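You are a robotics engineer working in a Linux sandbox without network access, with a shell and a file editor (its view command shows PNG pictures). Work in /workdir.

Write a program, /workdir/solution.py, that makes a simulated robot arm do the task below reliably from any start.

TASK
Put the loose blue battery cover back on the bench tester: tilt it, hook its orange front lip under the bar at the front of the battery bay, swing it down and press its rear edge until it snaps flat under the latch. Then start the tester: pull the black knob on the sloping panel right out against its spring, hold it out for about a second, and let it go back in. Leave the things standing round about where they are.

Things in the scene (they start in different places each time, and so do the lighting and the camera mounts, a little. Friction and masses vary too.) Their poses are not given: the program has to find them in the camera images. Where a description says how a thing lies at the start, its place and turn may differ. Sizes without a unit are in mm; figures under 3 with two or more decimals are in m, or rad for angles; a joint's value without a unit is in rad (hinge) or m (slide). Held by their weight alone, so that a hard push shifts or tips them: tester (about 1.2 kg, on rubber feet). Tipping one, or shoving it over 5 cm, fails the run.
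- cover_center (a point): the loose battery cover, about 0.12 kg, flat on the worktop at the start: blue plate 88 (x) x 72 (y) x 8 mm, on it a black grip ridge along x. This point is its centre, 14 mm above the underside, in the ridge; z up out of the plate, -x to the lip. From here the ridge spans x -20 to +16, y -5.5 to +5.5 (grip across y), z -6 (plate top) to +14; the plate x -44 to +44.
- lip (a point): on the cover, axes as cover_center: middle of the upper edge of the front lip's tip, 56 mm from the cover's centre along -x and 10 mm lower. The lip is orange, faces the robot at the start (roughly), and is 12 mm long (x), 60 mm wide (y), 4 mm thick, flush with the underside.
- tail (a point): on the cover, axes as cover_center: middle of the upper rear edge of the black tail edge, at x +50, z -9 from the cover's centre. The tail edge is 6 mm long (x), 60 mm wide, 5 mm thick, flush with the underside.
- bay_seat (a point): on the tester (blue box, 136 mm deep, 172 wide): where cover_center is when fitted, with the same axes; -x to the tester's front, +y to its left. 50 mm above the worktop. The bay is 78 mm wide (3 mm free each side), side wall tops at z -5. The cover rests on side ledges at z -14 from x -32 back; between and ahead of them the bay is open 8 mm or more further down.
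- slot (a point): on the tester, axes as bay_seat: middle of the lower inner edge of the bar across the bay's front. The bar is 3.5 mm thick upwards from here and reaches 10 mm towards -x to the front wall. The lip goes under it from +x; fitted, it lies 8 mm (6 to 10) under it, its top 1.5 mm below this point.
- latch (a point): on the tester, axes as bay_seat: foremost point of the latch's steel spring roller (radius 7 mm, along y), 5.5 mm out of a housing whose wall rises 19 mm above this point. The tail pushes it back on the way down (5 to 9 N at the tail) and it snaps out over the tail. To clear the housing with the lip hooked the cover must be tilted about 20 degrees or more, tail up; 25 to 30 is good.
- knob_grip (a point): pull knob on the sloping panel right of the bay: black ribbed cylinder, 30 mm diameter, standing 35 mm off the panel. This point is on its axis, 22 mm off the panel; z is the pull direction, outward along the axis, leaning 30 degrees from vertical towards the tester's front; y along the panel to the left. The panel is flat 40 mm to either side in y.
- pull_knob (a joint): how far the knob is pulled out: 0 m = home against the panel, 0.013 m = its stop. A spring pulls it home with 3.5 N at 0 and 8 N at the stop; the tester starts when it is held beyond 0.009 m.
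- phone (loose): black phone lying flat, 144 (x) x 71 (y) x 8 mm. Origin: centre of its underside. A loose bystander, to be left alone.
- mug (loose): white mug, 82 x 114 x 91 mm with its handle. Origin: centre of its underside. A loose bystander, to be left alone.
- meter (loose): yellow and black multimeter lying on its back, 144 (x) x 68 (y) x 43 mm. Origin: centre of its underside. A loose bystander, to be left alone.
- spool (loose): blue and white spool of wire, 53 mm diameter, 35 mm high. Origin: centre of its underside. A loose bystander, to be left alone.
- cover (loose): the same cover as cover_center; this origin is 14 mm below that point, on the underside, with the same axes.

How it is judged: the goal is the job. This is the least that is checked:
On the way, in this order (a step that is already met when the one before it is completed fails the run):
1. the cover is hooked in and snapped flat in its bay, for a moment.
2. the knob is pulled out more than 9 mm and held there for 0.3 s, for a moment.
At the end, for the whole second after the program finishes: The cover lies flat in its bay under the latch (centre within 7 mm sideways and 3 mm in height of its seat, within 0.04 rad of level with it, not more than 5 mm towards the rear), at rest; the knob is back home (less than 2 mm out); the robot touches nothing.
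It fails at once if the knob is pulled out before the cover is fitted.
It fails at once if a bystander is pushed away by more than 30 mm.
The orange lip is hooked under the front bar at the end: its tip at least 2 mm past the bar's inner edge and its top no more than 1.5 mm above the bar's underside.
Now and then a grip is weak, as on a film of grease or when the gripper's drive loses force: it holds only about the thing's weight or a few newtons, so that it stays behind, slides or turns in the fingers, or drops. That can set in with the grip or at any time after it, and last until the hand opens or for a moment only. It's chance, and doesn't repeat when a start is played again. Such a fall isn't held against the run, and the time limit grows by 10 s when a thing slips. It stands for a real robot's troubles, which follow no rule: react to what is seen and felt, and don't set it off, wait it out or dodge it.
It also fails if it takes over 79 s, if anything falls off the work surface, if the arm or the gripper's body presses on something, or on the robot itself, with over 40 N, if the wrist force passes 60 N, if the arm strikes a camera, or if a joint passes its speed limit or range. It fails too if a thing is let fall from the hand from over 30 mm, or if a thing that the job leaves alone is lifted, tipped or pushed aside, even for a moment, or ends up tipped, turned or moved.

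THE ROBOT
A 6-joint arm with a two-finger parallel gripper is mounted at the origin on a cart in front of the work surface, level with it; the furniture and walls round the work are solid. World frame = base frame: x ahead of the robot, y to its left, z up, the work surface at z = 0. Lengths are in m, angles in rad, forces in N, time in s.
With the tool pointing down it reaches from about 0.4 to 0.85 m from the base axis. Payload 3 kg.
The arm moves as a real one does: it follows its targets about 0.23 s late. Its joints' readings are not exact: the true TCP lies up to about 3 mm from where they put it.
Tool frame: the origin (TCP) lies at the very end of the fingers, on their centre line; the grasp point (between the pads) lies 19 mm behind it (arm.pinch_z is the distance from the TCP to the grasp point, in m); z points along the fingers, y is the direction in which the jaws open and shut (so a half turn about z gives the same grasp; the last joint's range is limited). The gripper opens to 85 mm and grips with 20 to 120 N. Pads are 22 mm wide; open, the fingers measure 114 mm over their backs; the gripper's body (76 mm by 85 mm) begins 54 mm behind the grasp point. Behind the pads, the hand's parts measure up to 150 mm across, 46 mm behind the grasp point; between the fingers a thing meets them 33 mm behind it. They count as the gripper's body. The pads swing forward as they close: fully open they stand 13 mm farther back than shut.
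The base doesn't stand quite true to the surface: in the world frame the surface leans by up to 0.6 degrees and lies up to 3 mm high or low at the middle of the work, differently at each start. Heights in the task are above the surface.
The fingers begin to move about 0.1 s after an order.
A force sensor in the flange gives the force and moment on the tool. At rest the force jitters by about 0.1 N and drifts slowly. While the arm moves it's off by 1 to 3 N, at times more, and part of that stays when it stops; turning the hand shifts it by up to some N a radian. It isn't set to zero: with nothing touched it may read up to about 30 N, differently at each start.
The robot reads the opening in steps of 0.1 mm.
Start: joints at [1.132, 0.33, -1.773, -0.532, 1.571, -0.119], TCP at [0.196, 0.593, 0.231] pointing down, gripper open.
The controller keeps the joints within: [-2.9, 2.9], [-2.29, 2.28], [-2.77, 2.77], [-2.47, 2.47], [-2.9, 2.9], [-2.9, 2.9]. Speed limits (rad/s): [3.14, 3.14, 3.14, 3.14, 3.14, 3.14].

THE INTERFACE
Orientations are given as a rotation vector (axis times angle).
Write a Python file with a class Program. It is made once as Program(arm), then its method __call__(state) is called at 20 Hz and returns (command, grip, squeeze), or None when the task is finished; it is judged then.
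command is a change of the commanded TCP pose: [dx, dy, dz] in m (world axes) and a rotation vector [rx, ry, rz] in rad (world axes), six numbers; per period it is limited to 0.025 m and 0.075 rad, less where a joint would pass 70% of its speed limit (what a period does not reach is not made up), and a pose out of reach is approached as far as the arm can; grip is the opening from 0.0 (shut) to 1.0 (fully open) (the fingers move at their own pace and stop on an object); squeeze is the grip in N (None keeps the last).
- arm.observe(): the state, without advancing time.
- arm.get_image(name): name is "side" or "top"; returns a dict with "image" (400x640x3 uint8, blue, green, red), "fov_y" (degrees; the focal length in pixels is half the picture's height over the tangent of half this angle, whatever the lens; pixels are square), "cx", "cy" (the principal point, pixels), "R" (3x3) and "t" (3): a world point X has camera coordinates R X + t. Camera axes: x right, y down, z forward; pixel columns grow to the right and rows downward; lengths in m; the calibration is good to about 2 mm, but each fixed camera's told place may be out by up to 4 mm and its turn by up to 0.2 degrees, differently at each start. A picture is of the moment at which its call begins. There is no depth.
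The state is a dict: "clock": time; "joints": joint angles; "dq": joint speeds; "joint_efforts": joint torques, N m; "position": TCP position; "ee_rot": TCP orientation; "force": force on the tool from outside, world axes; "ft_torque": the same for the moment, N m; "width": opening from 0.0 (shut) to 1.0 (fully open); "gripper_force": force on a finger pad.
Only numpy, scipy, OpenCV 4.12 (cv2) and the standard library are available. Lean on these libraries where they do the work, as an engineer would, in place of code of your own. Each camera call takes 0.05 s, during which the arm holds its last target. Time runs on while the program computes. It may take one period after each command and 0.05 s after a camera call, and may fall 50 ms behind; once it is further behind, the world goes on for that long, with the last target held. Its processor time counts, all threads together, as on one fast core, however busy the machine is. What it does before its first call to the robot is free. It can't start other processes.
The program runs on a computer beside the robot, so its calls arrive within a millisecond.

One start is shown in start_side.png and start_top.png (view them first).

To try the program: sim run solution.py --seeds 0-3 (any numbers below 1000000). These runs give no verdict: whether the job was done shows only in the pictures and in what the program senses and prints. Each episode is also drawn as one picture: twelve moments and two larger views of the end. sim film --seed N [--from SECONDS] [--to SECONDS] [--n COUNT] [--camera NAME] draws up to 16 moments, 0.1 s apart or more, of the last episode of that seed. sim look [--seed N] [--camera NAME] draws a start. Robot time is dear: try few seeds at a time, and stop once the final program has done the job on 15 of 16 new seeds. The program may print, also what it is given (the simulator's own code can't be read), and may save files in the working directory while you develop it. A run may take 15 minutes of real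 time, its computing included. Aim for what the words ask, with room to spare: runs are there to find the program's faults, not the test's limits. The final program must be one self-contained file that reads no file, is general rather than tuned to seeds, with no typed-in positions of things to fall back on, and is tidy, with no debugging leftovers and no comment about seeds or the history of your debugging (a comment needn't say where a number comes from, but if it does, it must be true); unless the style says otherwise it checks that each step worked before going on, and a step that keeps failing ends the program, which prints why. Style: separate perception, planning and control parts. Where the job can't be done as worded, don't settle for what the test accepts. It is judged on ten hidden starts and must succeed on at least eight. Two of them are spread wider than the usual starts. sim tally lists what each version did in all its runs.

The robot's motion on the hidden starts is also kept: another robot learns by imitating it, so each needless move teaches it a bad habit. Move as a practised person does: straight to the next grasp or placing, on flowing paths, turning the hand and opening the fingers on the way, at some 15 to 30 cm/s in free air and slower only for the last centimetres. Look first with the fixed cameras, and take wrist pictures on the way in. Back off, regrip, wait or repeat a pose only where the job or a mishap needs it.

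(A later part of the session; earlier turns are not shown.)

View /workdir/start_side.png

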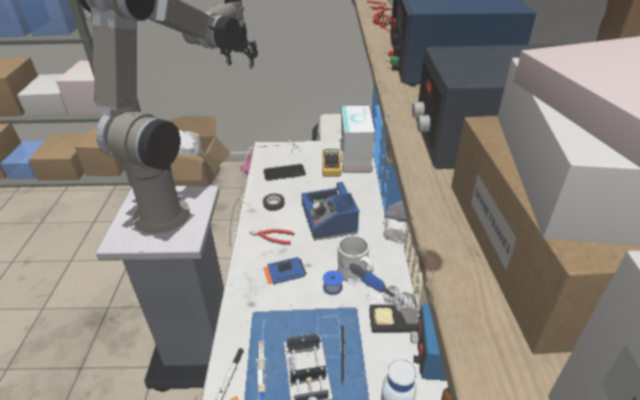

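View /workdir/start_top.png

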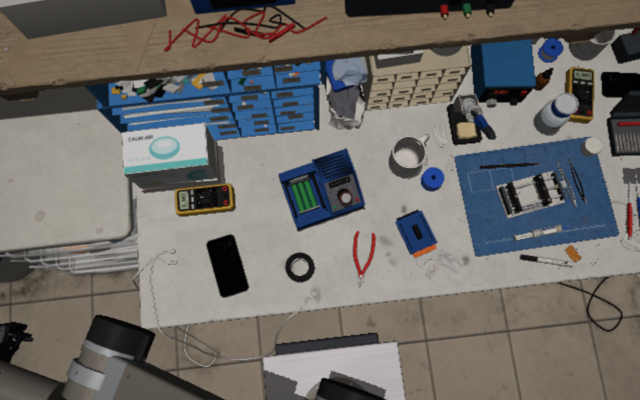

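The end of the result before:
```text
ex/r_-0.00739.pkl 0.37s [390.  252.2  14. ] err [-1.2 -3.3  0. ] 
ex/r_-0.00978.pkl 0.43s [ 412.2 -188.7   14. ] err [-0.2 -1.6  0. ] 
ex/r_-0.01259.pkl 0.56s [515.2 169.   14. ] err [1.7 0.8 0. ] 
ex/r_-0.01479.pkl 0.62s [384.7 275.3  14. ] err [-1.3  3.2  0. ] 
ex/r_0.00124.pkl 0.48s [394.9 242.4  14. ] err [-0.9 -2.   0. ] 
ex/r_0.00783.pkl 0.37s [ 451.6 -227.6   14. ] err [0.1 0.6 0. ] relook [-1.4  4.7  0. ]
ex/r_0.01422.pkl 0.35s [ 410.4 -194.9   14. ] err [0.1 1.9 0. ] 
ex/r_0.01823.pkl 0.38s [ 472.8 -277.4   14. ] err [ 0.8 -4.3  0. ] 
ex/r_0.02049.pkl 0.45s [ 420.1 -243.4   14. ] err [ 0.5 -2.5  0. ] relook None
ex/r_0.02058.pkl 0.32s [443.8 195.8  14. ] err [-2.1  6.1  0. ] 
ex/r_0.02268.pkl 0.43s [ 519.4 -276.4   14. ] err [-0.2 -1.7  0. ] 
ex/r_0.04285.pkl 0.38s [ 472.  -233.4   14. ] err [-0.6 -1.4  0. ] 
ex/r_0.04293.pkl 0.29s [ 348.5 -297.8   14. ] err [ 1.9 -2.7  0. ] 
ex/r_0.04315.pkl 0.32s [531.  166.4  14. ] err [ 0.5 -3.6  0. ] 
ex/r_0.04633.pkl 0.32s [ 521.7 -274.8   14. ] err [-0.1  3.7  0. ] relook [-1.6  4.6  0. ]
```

```bash
cd /workdir; python3 -m pyflakes solution.py 2>&1 | head; md5sum solution.py; sim run solution.py --seeds 200-203
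```

```text
dc0d69a30af40fd989d488664b4db9ca  solution.py
seed 200: ran (18.25 s)
  peaks (forces smoothed over 0.04 s; joint_speed as a share of its limit): {'wrist_N': 21.46, 'joint_speed': 0.54}
  printed:
    Done: the cover is fitted and the knob was pulled.
seed 201: ran (20.15 s, 0.05 s of it while the program computed)
  peaks (forces smoothed over 0.04 s; joint_speed as a share of its limit): {'wrist_N': 16.47, 'joint_speed': 0.51}
  printed:
    Done: the cover is fitted and the knob was pulled.
seed 202: ran (20.8 s)
  peaks (forces smoothed over 0.04 s; joint_speed as a share of its limit): {'wrist_N': 18.4, 'joint_speed': 0.4}
  printed:
    Done: the cover is fitted and the knob was pulled.
seed 203: ran (18.15 s)
  peaks (forces smoothed over 0.04 s; joint_speed as a share of its limit): {'wrist_N': 16.19, 'joint_speed': 0.49}
  printed:
    Done: the cover is fitted and the knob was pulled.
seed 200 drawn, picture: /workdir/pics/film_51_200.png
seed 201 drawn, picture: /workdir/pics/film_51_201.png
seed 202 drawn, picture: /workdir/pics/film_51_202.png
seed 203 drawn, picture: /workdir/pics/film_51_203.png
4 run
```

View /workdir/pics/film_51_200.png

```bash
cd /workdir; sim film --seed 200 --n 2 --camera top; python3 -c "
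import cv2,glob,os
f=max(glob.glob('pics/*'),key=os.path.getmtime);print(f,cv2.imread(f).shape)"; sim film --help | head -20
```

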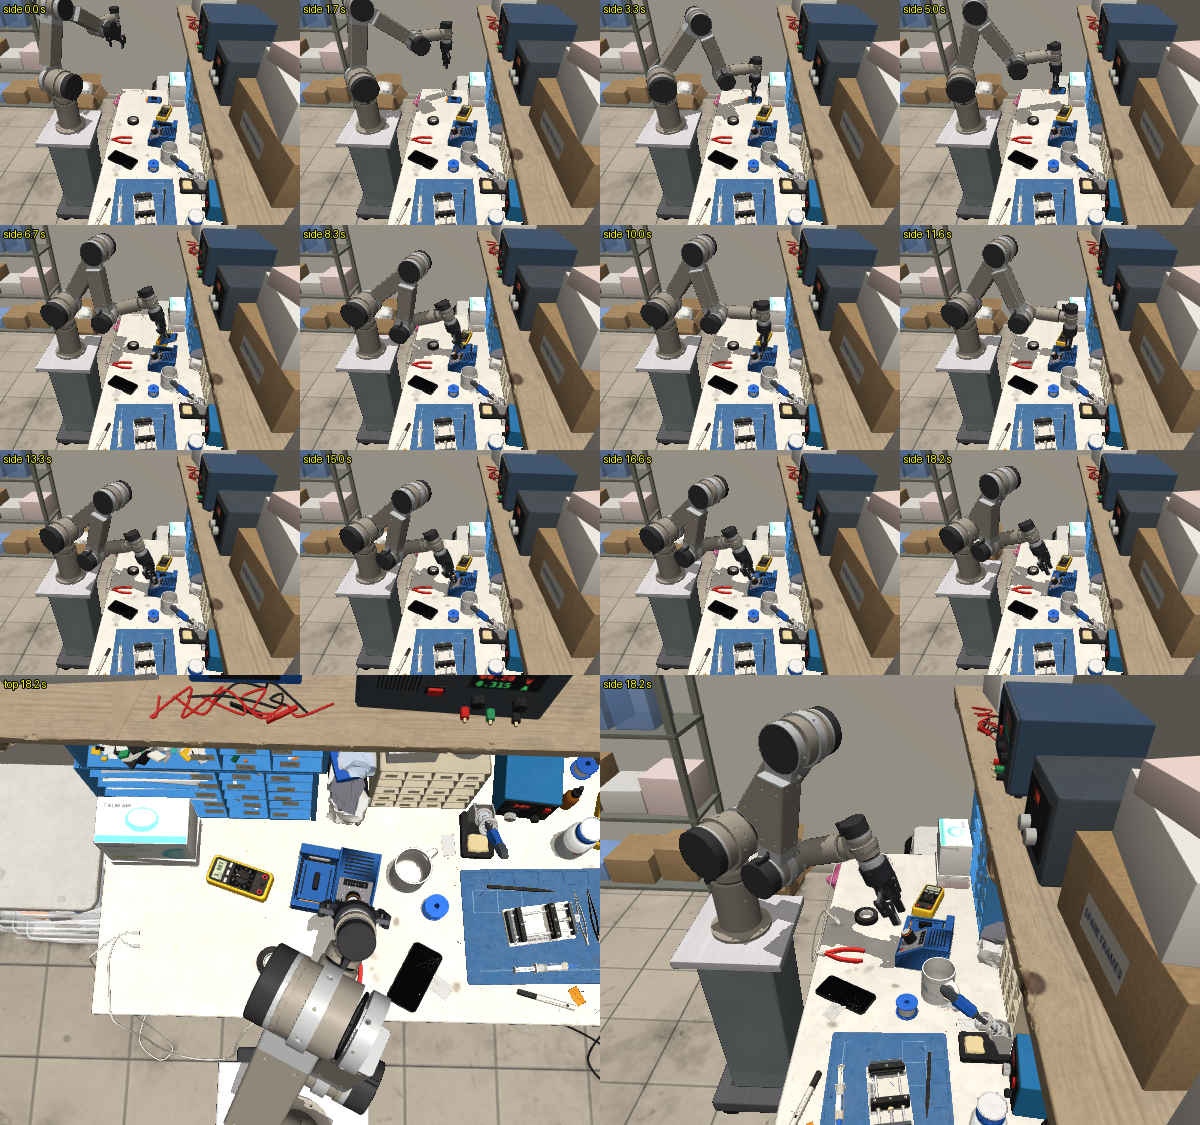

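```text
picture: /workdir/pics/part_0_200.png
pics/part_0_200.png (450, 1200, 3)
usage: sim film [-h] [--seed SEED] [--from START] [--to STOP] [--n N]
                [--camera CAMERA]

options:
  -h, --help       show this help message and exit
  --seed SEED
  --from START
  --to STOP
  --n N
  --camera CAMERA
```

```bash
cd /workdir; cat > endcheck.py <<'EOF'
import sys,subprocess,cv2,numpy as np
rows=[]
for s in sys.argv[1:]:
    def film(c):
        o=subprocess.run(['sim','film','--seed',s,'--n','2','--camera',c],capture_output=True,text=True).stdout
        im=cv2.imread(o.split('picture: ')[1].split()[0]);return im[:,:600],im[:,600:]
    a,b=film('top');c,d=film('side')
    m=(a[...,1].astype(int)-a[...,[0,2]].max(2)>15)[150:280,200:400].astype(np.uint8)
    n,l,st,ce=cv2.connectedComponentsWithStats(cv2.morphologyEx(m,cv2.MORPH_CLOSE,np.ones((5,5))));u,v=(ce[1+st[1:,4].argmax()]+[200,150]).astype(int)
    g=lambda x,f:cv2.resize((255*(x/255)**.7).astype(np.uint8),None,fx=f,fy=f,interpolation=cv2.INTER_CUBIC)
    w=np.s_[v-45:v+45,u-35:u+55];df=np.clip(cv2.absdiff(a,b).astype(int)*2,0,255).astype(np.uint8)
    r=np.hstack([g(a[w],4),g(b[w],4),g(d[215:305,278:368],4),cv2.resize(df[110:350,80:500],(630,360))]);cv2.putText(r,s,(5,22),0,.8,(0,0,255),2);rows.append(r)
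cv2.imwrite('z.png',np.vstack(rows))
EOF
python3 endcheck.py 200 201 202 203
```

View /workdir/z.png

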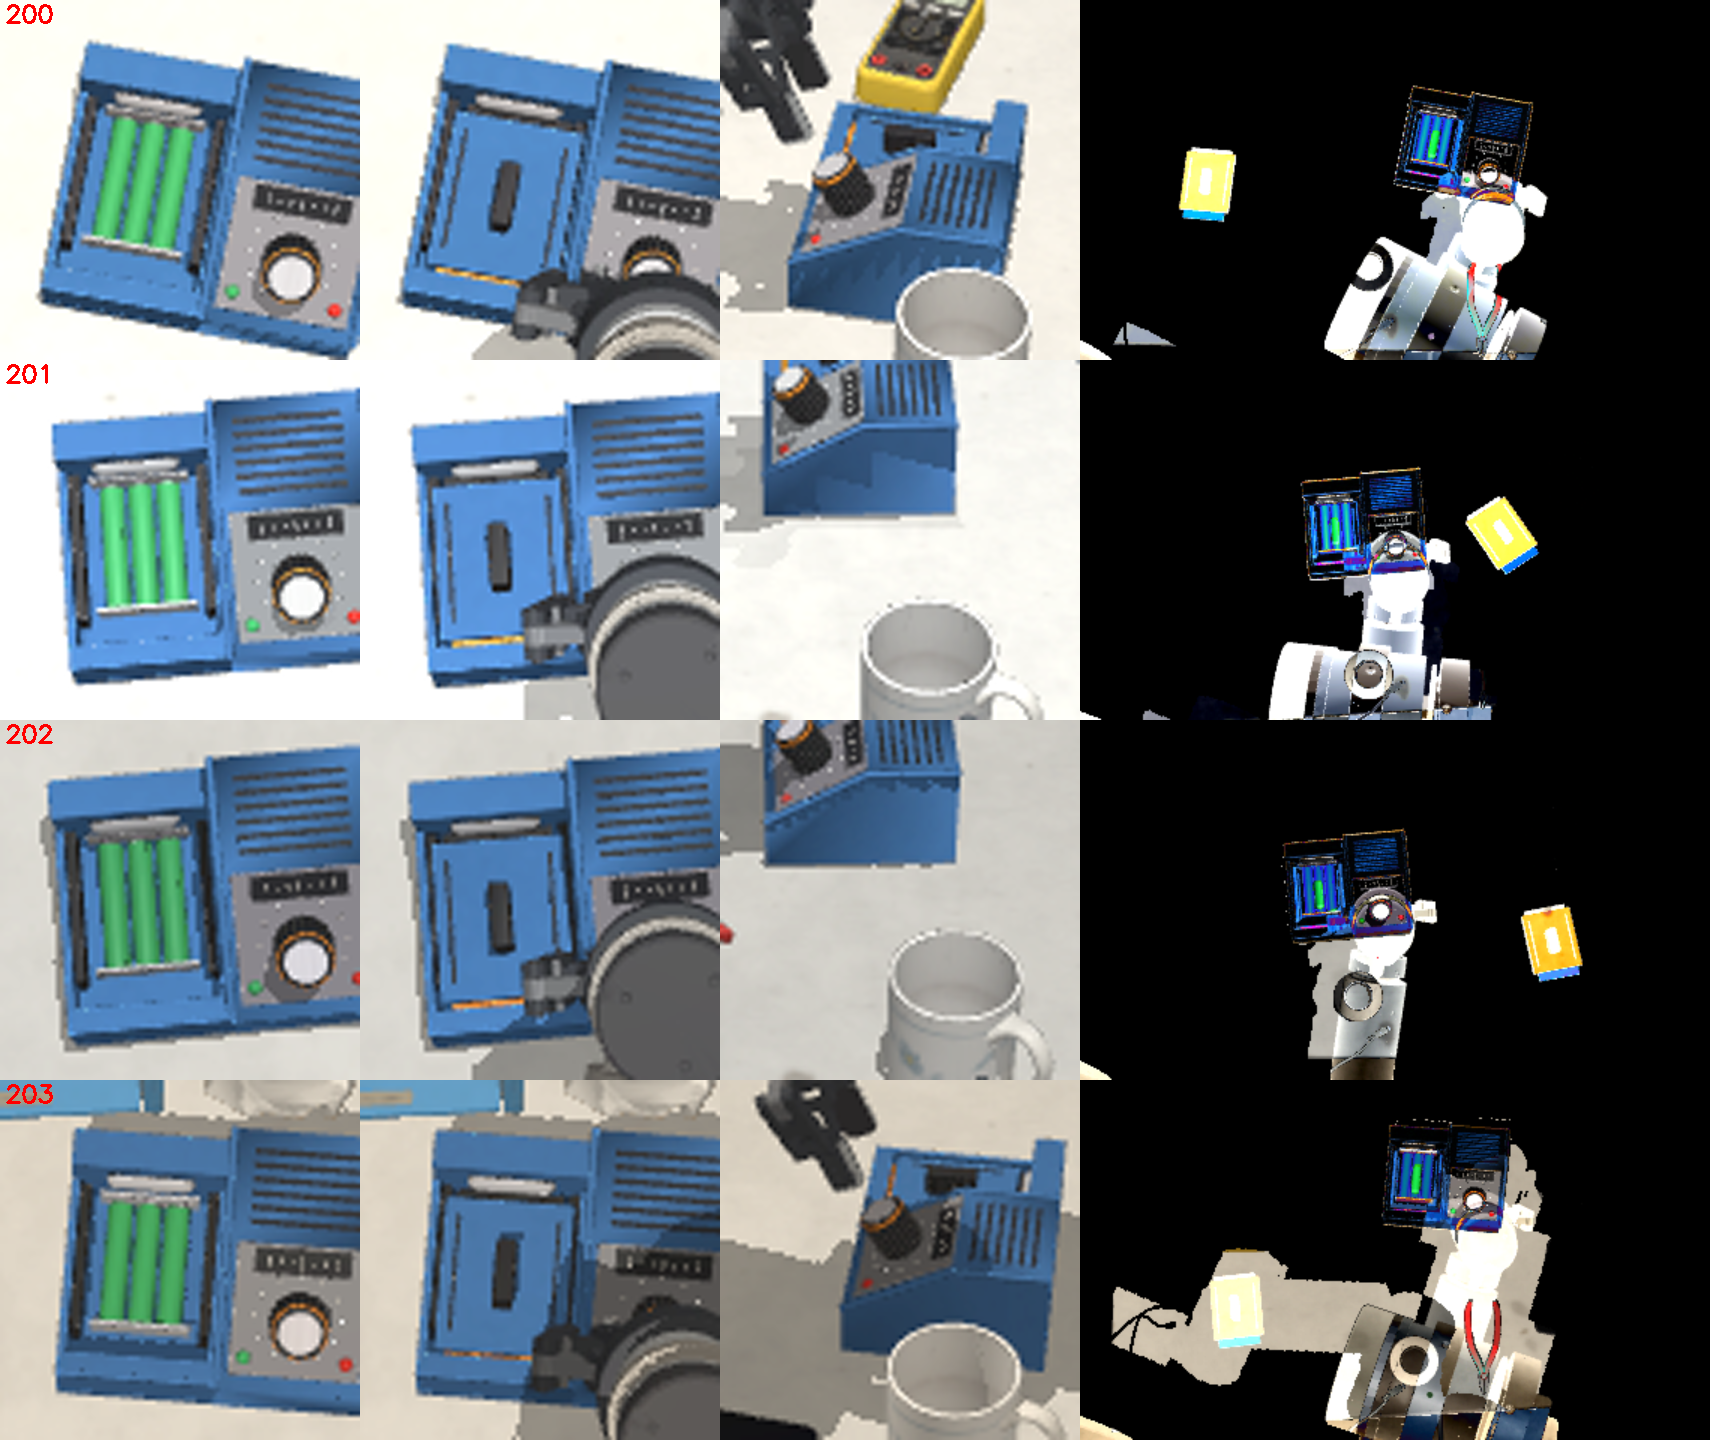

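```bash
cd /workdir; sed -i 's/g(d\[215:305,278:368\],4)/g(d[175:295,265:385],3)/' endcheck.py; sim run solution.py --seeds 204-207 | grep -v drawn; python3 endcheck.py 204 205 206 207
```

View /workdir/z.png

```text
seed 204: ran (19.0 s, 0.1 s of it while the program computed)
  peaks (forces smoothed over 0.04 s; joint_speed as a share of its limit): {'wrist_N': 16.83, 'joint_speed': 0.49}
  printed:
    Done: the cover is fitted and the knob was pulled.
seed 205: ran (18.25 s)
  peaks (forces smoothed over 0.04 s; joint_speed as a share of its limit): {'wrist_N': 17.87, 'joint_speed': 0.53}
  printed:
    Done: the cover is fitted and the knob was pulled.
seed 206: ran (20.7 s, 0.05 s of it while the program computed)
  peaks (forces smoothed over 0.04 s; joint_speed as a share of its limit): {'wrist_N': 16.62, 'joint_speed': 0.54}
  printed:
    Done: the cover is fitted and the knob was pulled.
seed 207: ran (19.25 s)
  peaks (forces smoothed over 0.04 s; joint_speed as a share of its limit): {'wrist_N': 18.04, 'joint_speed': 0.49}
  printed:
    Done: the cover is fitted and the knob was pulled.
4 run
```

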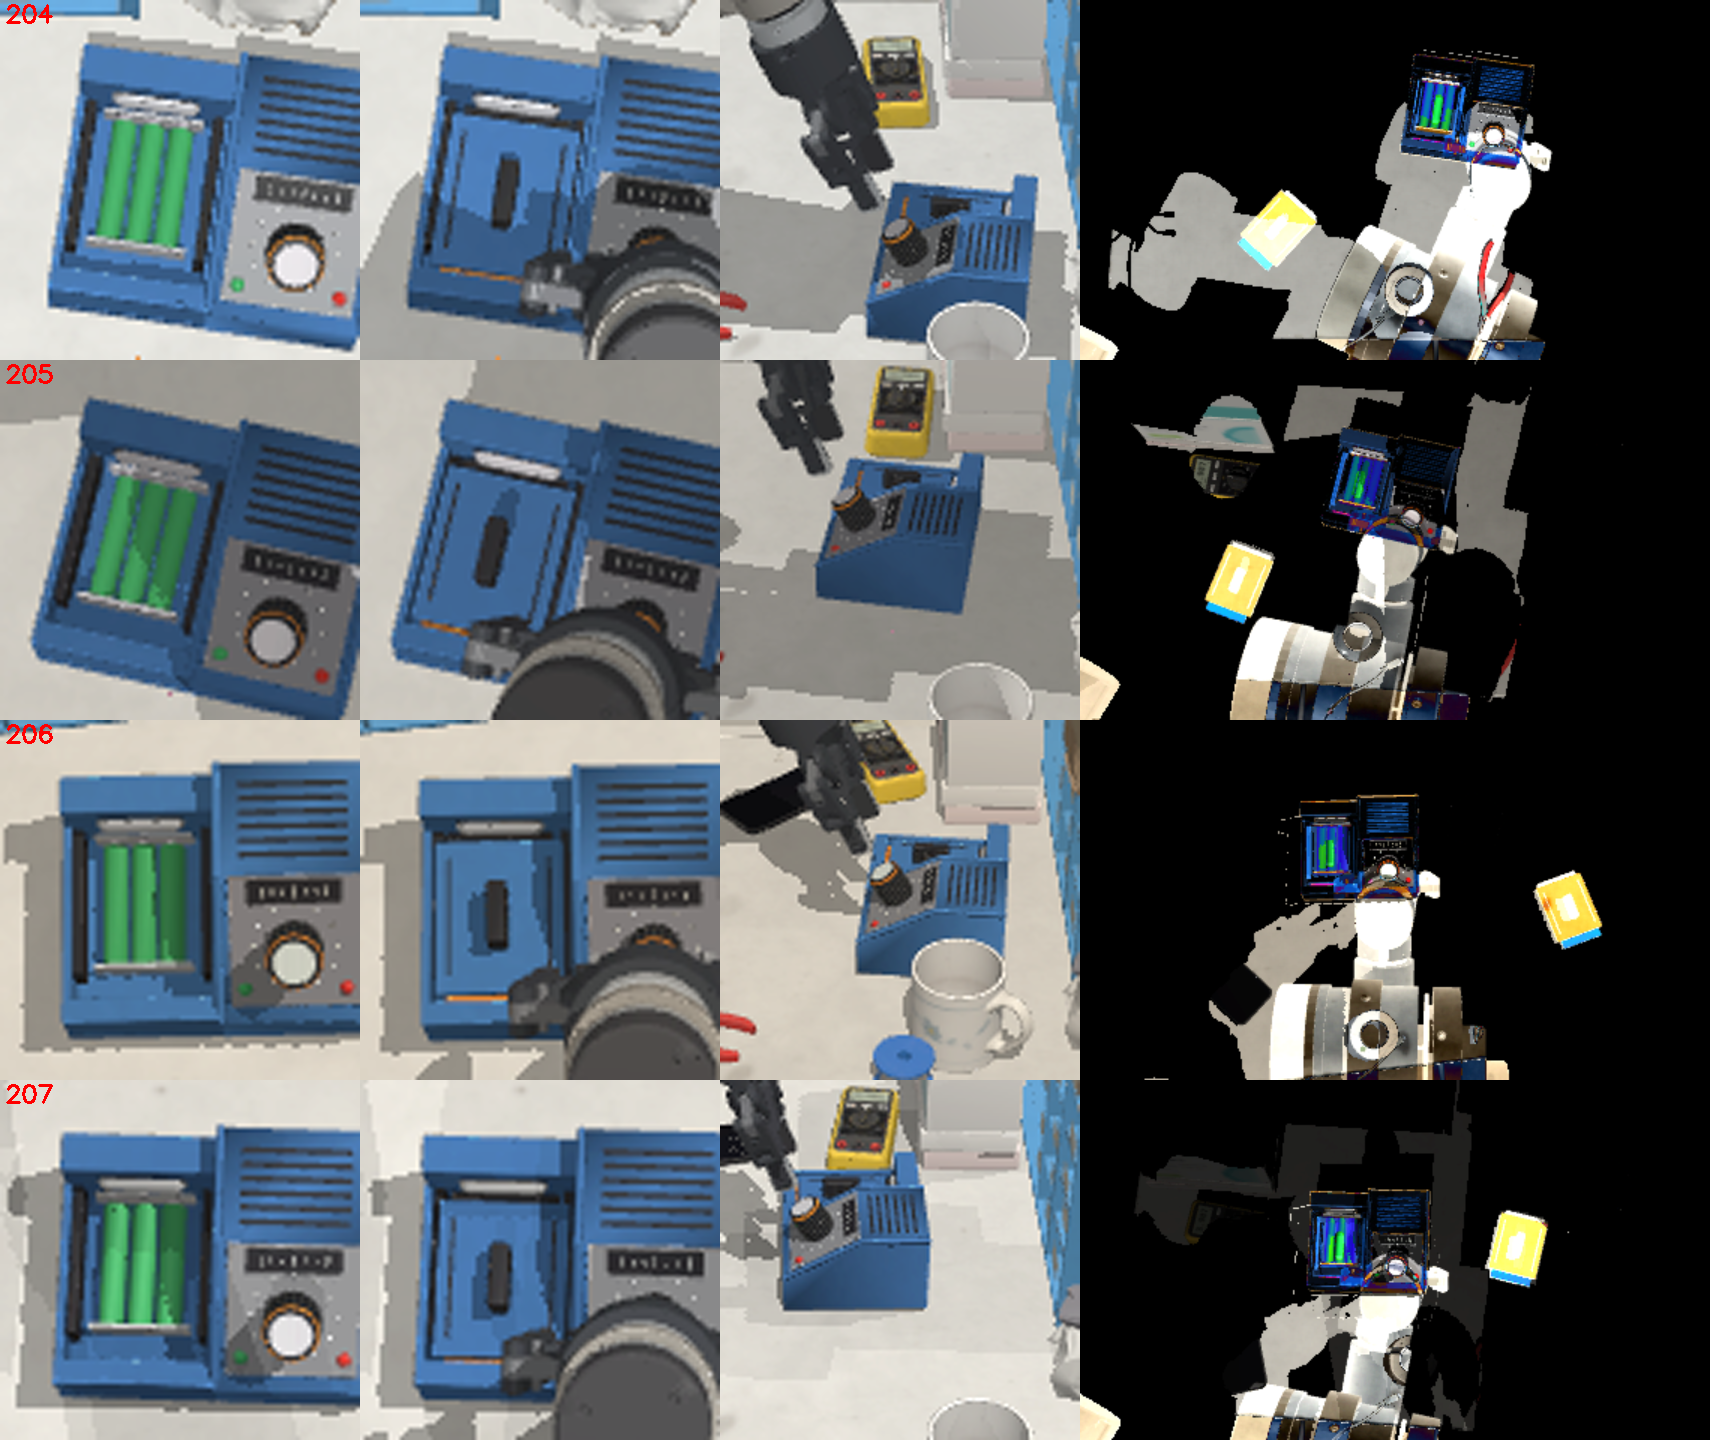

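```bash
cd /workdir; sim run solution.py --seeds 208-211 | grep -v drawn; python3 endcheck.py 208 209 210 211
```

View /workdir/z.png

```text
seed 208: ran (29.93 s, 1.03 s of it while the program computed)
  peaks (forces smoothed over 0.04 s; joint_speed as a share of its limit): {'wrist_N': 17.44, 'joint_speed': 0.56}
  printed:
    Attempt 1 to fit the cover: the cover slipped out of the fingers.
    Done: the cover is fitted and the knob was pulled.
seed 209: ran (17.62 s, 0.07 s of it while the program computed)
  peaks (forces smoothed over 0.04 s; joint_speed as a share of its limit): {'wrist_N': 19.75, 'joint_speed': 0.51}
  printed:
    Done: the cover is fitted and the knob was pulled.
seed 210: ran (22.6 s)
  peaks (forces smoothed over 0.04 s; joint_speed as a share of its limit): {'wrist_N': 19.31, 'joint_speed': 0.5}
  printed:
    Attempt 1 to fit the cover: the cover slipped out of the fingers.
    Done: the cover is fitted and the knob was pulled.
seed 211: ran (17.75 s)
  peaks (forces smoothed over 0.04 s; joint_speed as a share of its limit): {'wrist_N': 19.62, 'joint_speed': 0.51}
  printed:
    Done: the cover is fitted and the knob was pulled.
4 run
```

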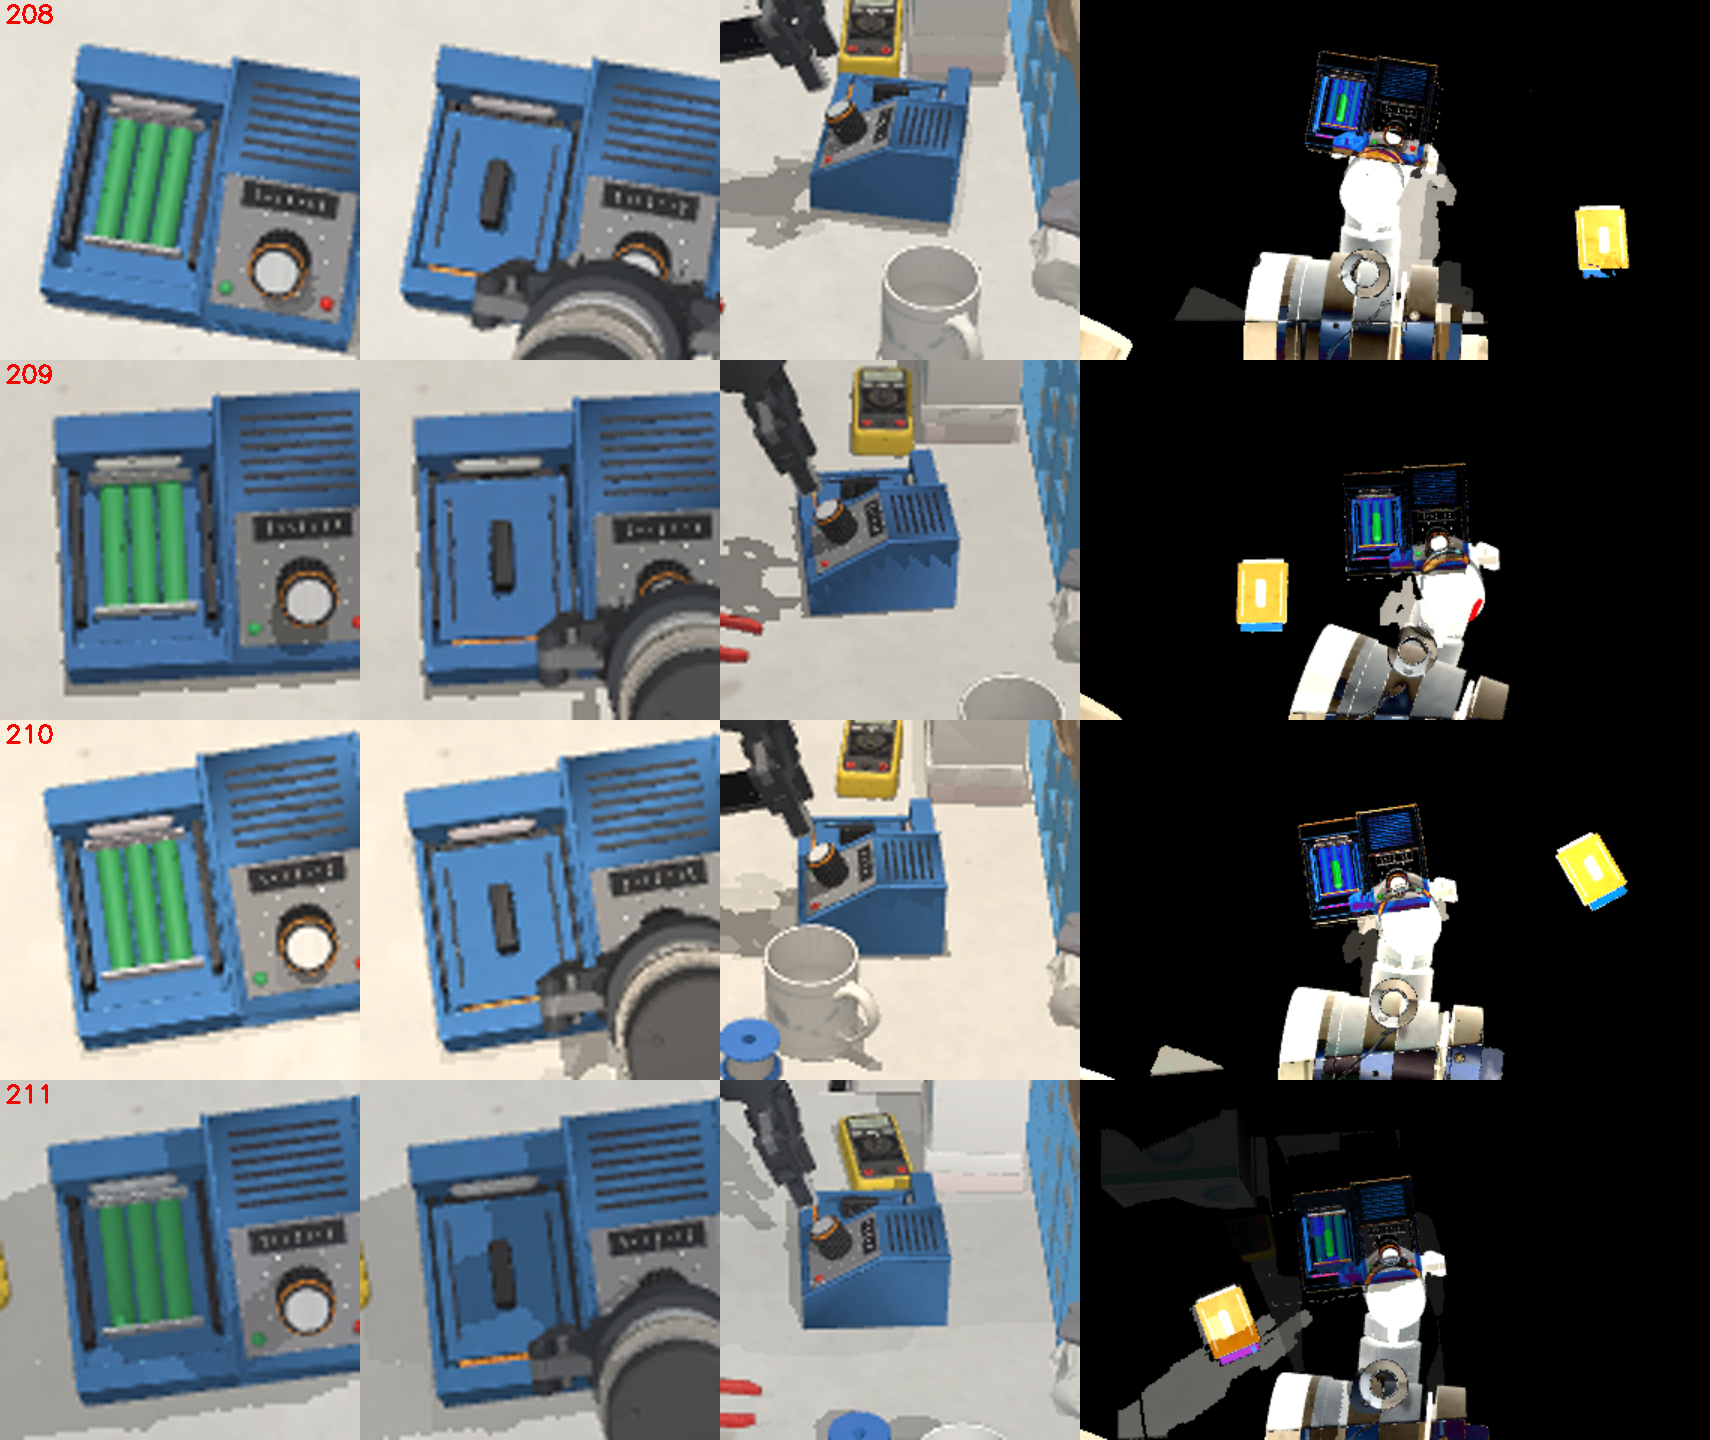

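```bash
cd /workdir; sim film --seed 208 --from 4.5 --to 15.5 --n 16 --camera side | tee f.txt; cp $(sed 's/picture: //' f.txt) y.png; sim run solution.py --seeds 212-215 | grep -v drawn; python3 endcheck.py 212 213 214 215; sim tally | tail -3
```

View /workdir/y.png

View /workdir/z.png

```text
picture: /workdir/pics/part_25_208.png
seed 212: ran (20.2 s, 0.05 s of it while the program computed)
  peaks (forces smoothed over 0.04 s; joint_speed as a share of its limit): {'wrist_N': 18.33, 'joint_speed': 0.48}
  printed:
    Done: the cover is fitted and the knob was pulled.
seed 213: ran (20.05 s)
  peaks (forces smoothed over 0.04 s; joint_speed as a share of its limit): {'wrist_N': 17.47, 'joint_speed': 0.48}
  printed:
    Done: the cover is fitted and the knob was pulled.
seed 214: ran (21.72 s, 0.12 s of it while the program computed)
  peaks (forces smoothed over 0.04 s; joint_speed as a share of its limit): {'wrist_N': 18.28, 'joint_speed': 0.39}
  printed:
    Attempt 1 to fit the cover: the cover slipped out of the fingers.
    Done: the cover is fitted and the knob was pulled.
seed 215: ran (18.2 s)
  peaks (forces smoothed over 0.04 s; joint_speed as a share of its limit): {'wrist_N': 20.29, 'joint_speed': 0.41}
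  printed:
    Done: the cover is fitted and the knob was pulled.
4 run
version 9, dev.py: 3 runs, on seeds 0,3,6; peak wrist force 19 N, highest fall 61 mm, largest shift of a thing to be left alone 0 mm
version 10, dev.py: 4 runs, on seeds 3,105,121,129; peak wrist force 28 N, highest fall 14 mm, largest shift of a thing to be left alone 0 mm
version 11, solution.py as it stands: 16 runs, on seeds 200-215; peak wrist force 22 N, highest fall 58 mm, largest shift of a thing to be left alone 0 mm
```

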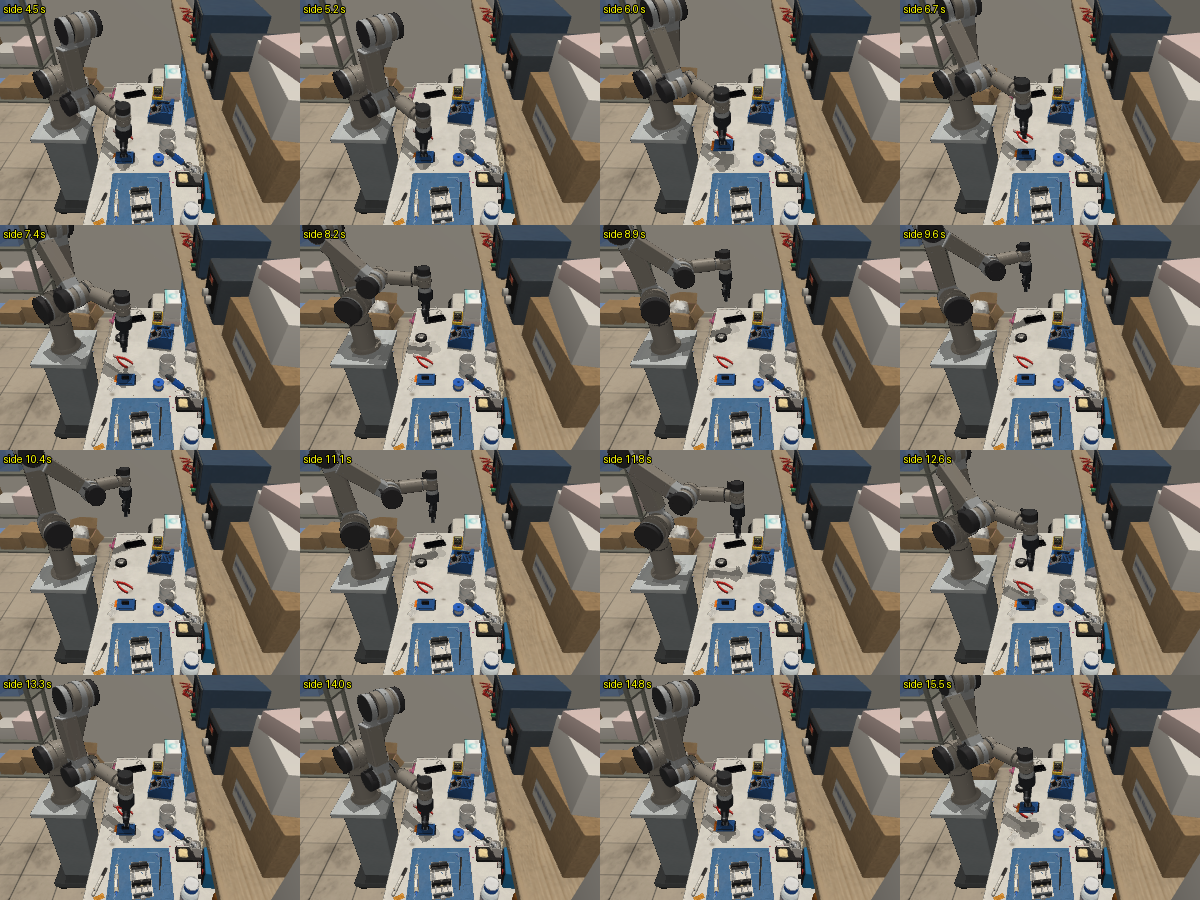

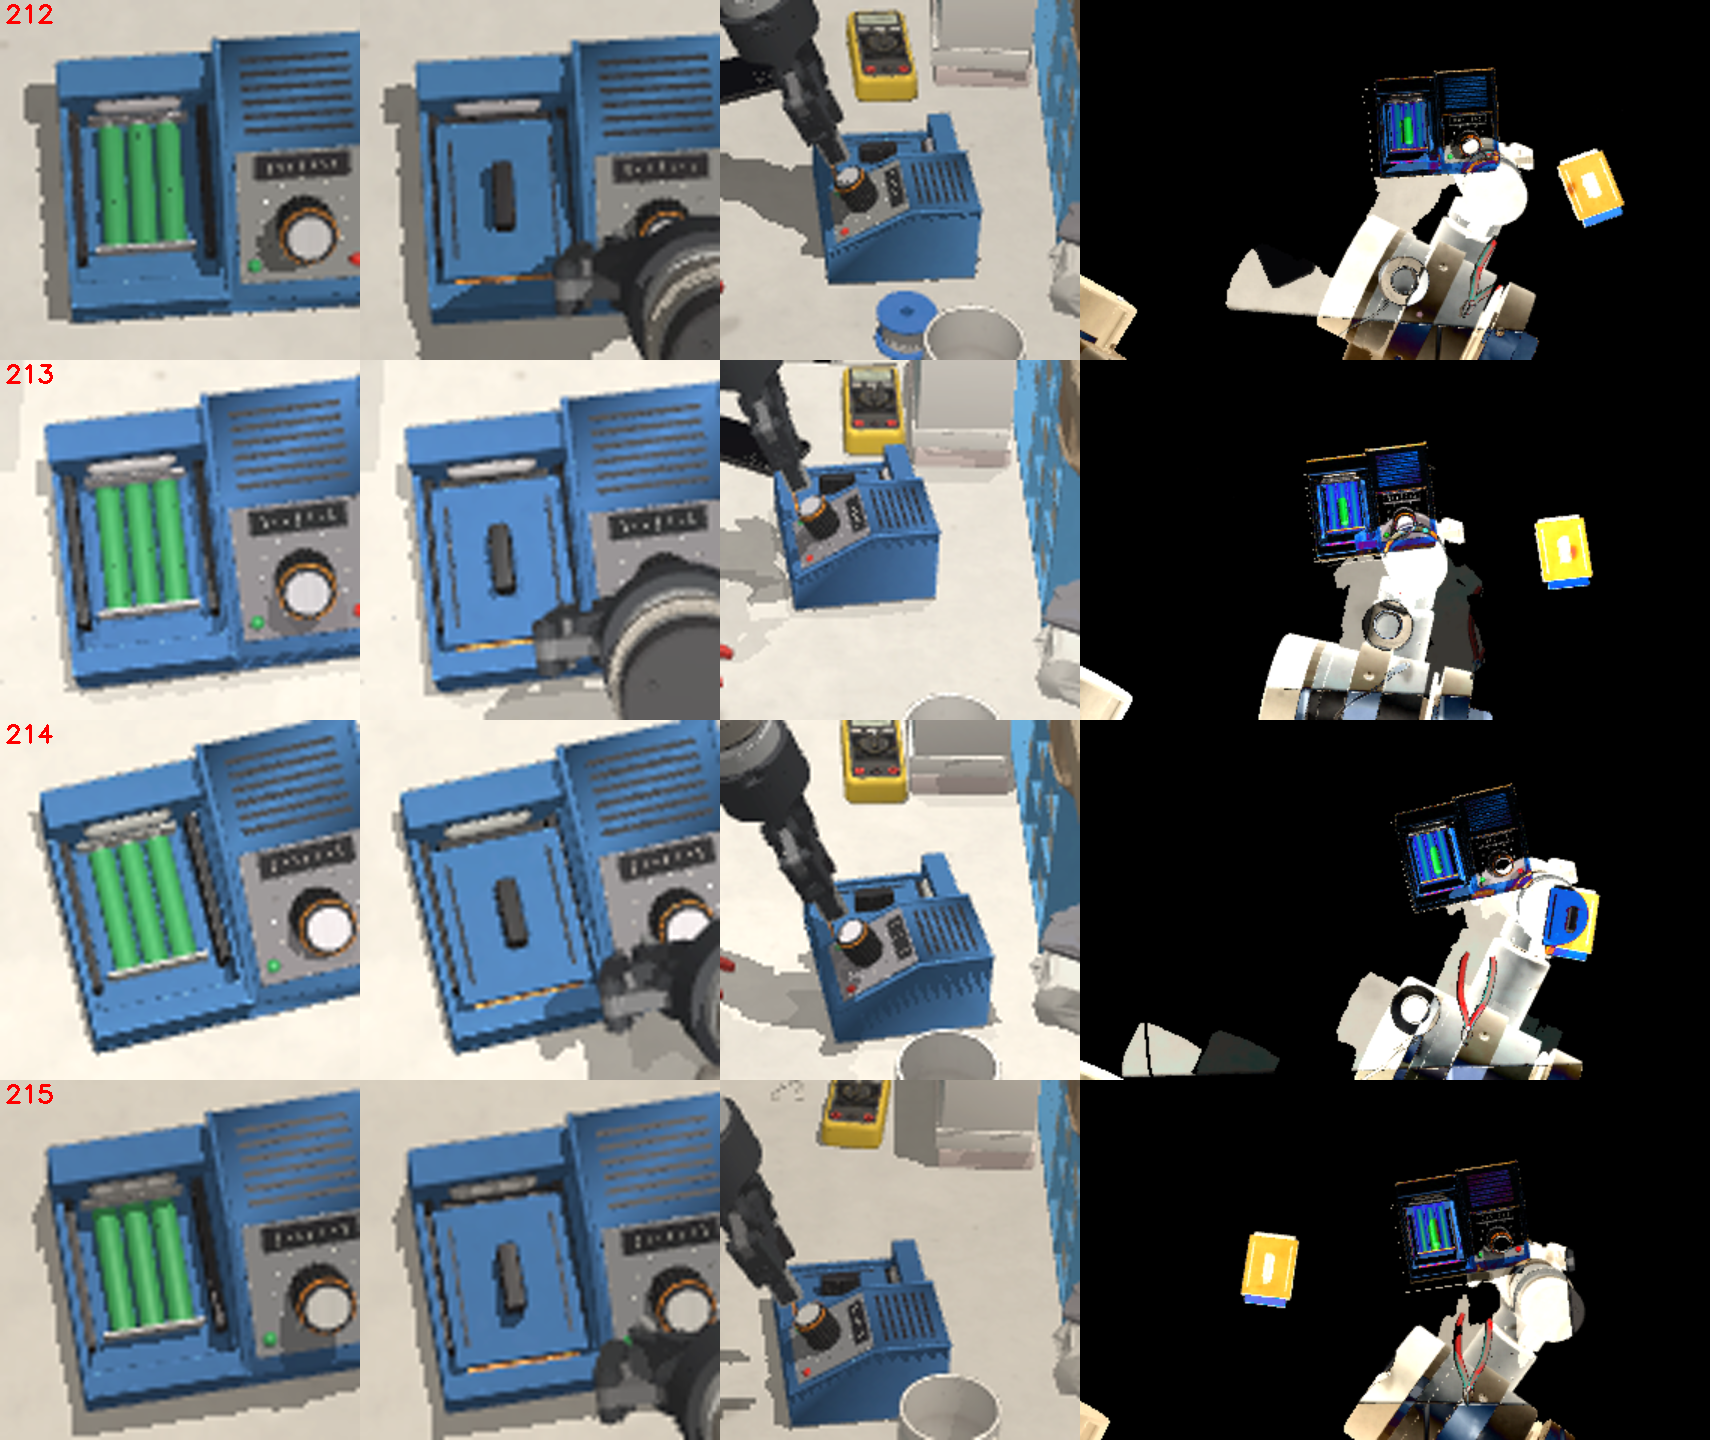

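```bash
cd /workdir; md5sum solution.py; wc -l solution.py; grep -nEi 'seed|debug|todo|open\(["'"'"']|pickle|print\(' solution.py; grep -n '^import\|^from' solution.py
```

```text
dc0d69a30af40fd989d488664b4db9ca  solution.py
1053 solution.py
869:                print(f"Attempt {attempt + 1} to {what}: {mishap}.")
1048:            print("Done: the cover is fitted and the knob was pulled.")
1051:            print(f"Giving up: {reason}.")
6:from collections import deque, namedtuple
7:from copy import copy
9:import cv2
10:import numpy as np
11:from scipy.interpolate import BPoly
12:from scipy.spatial.transform import Rotation
```

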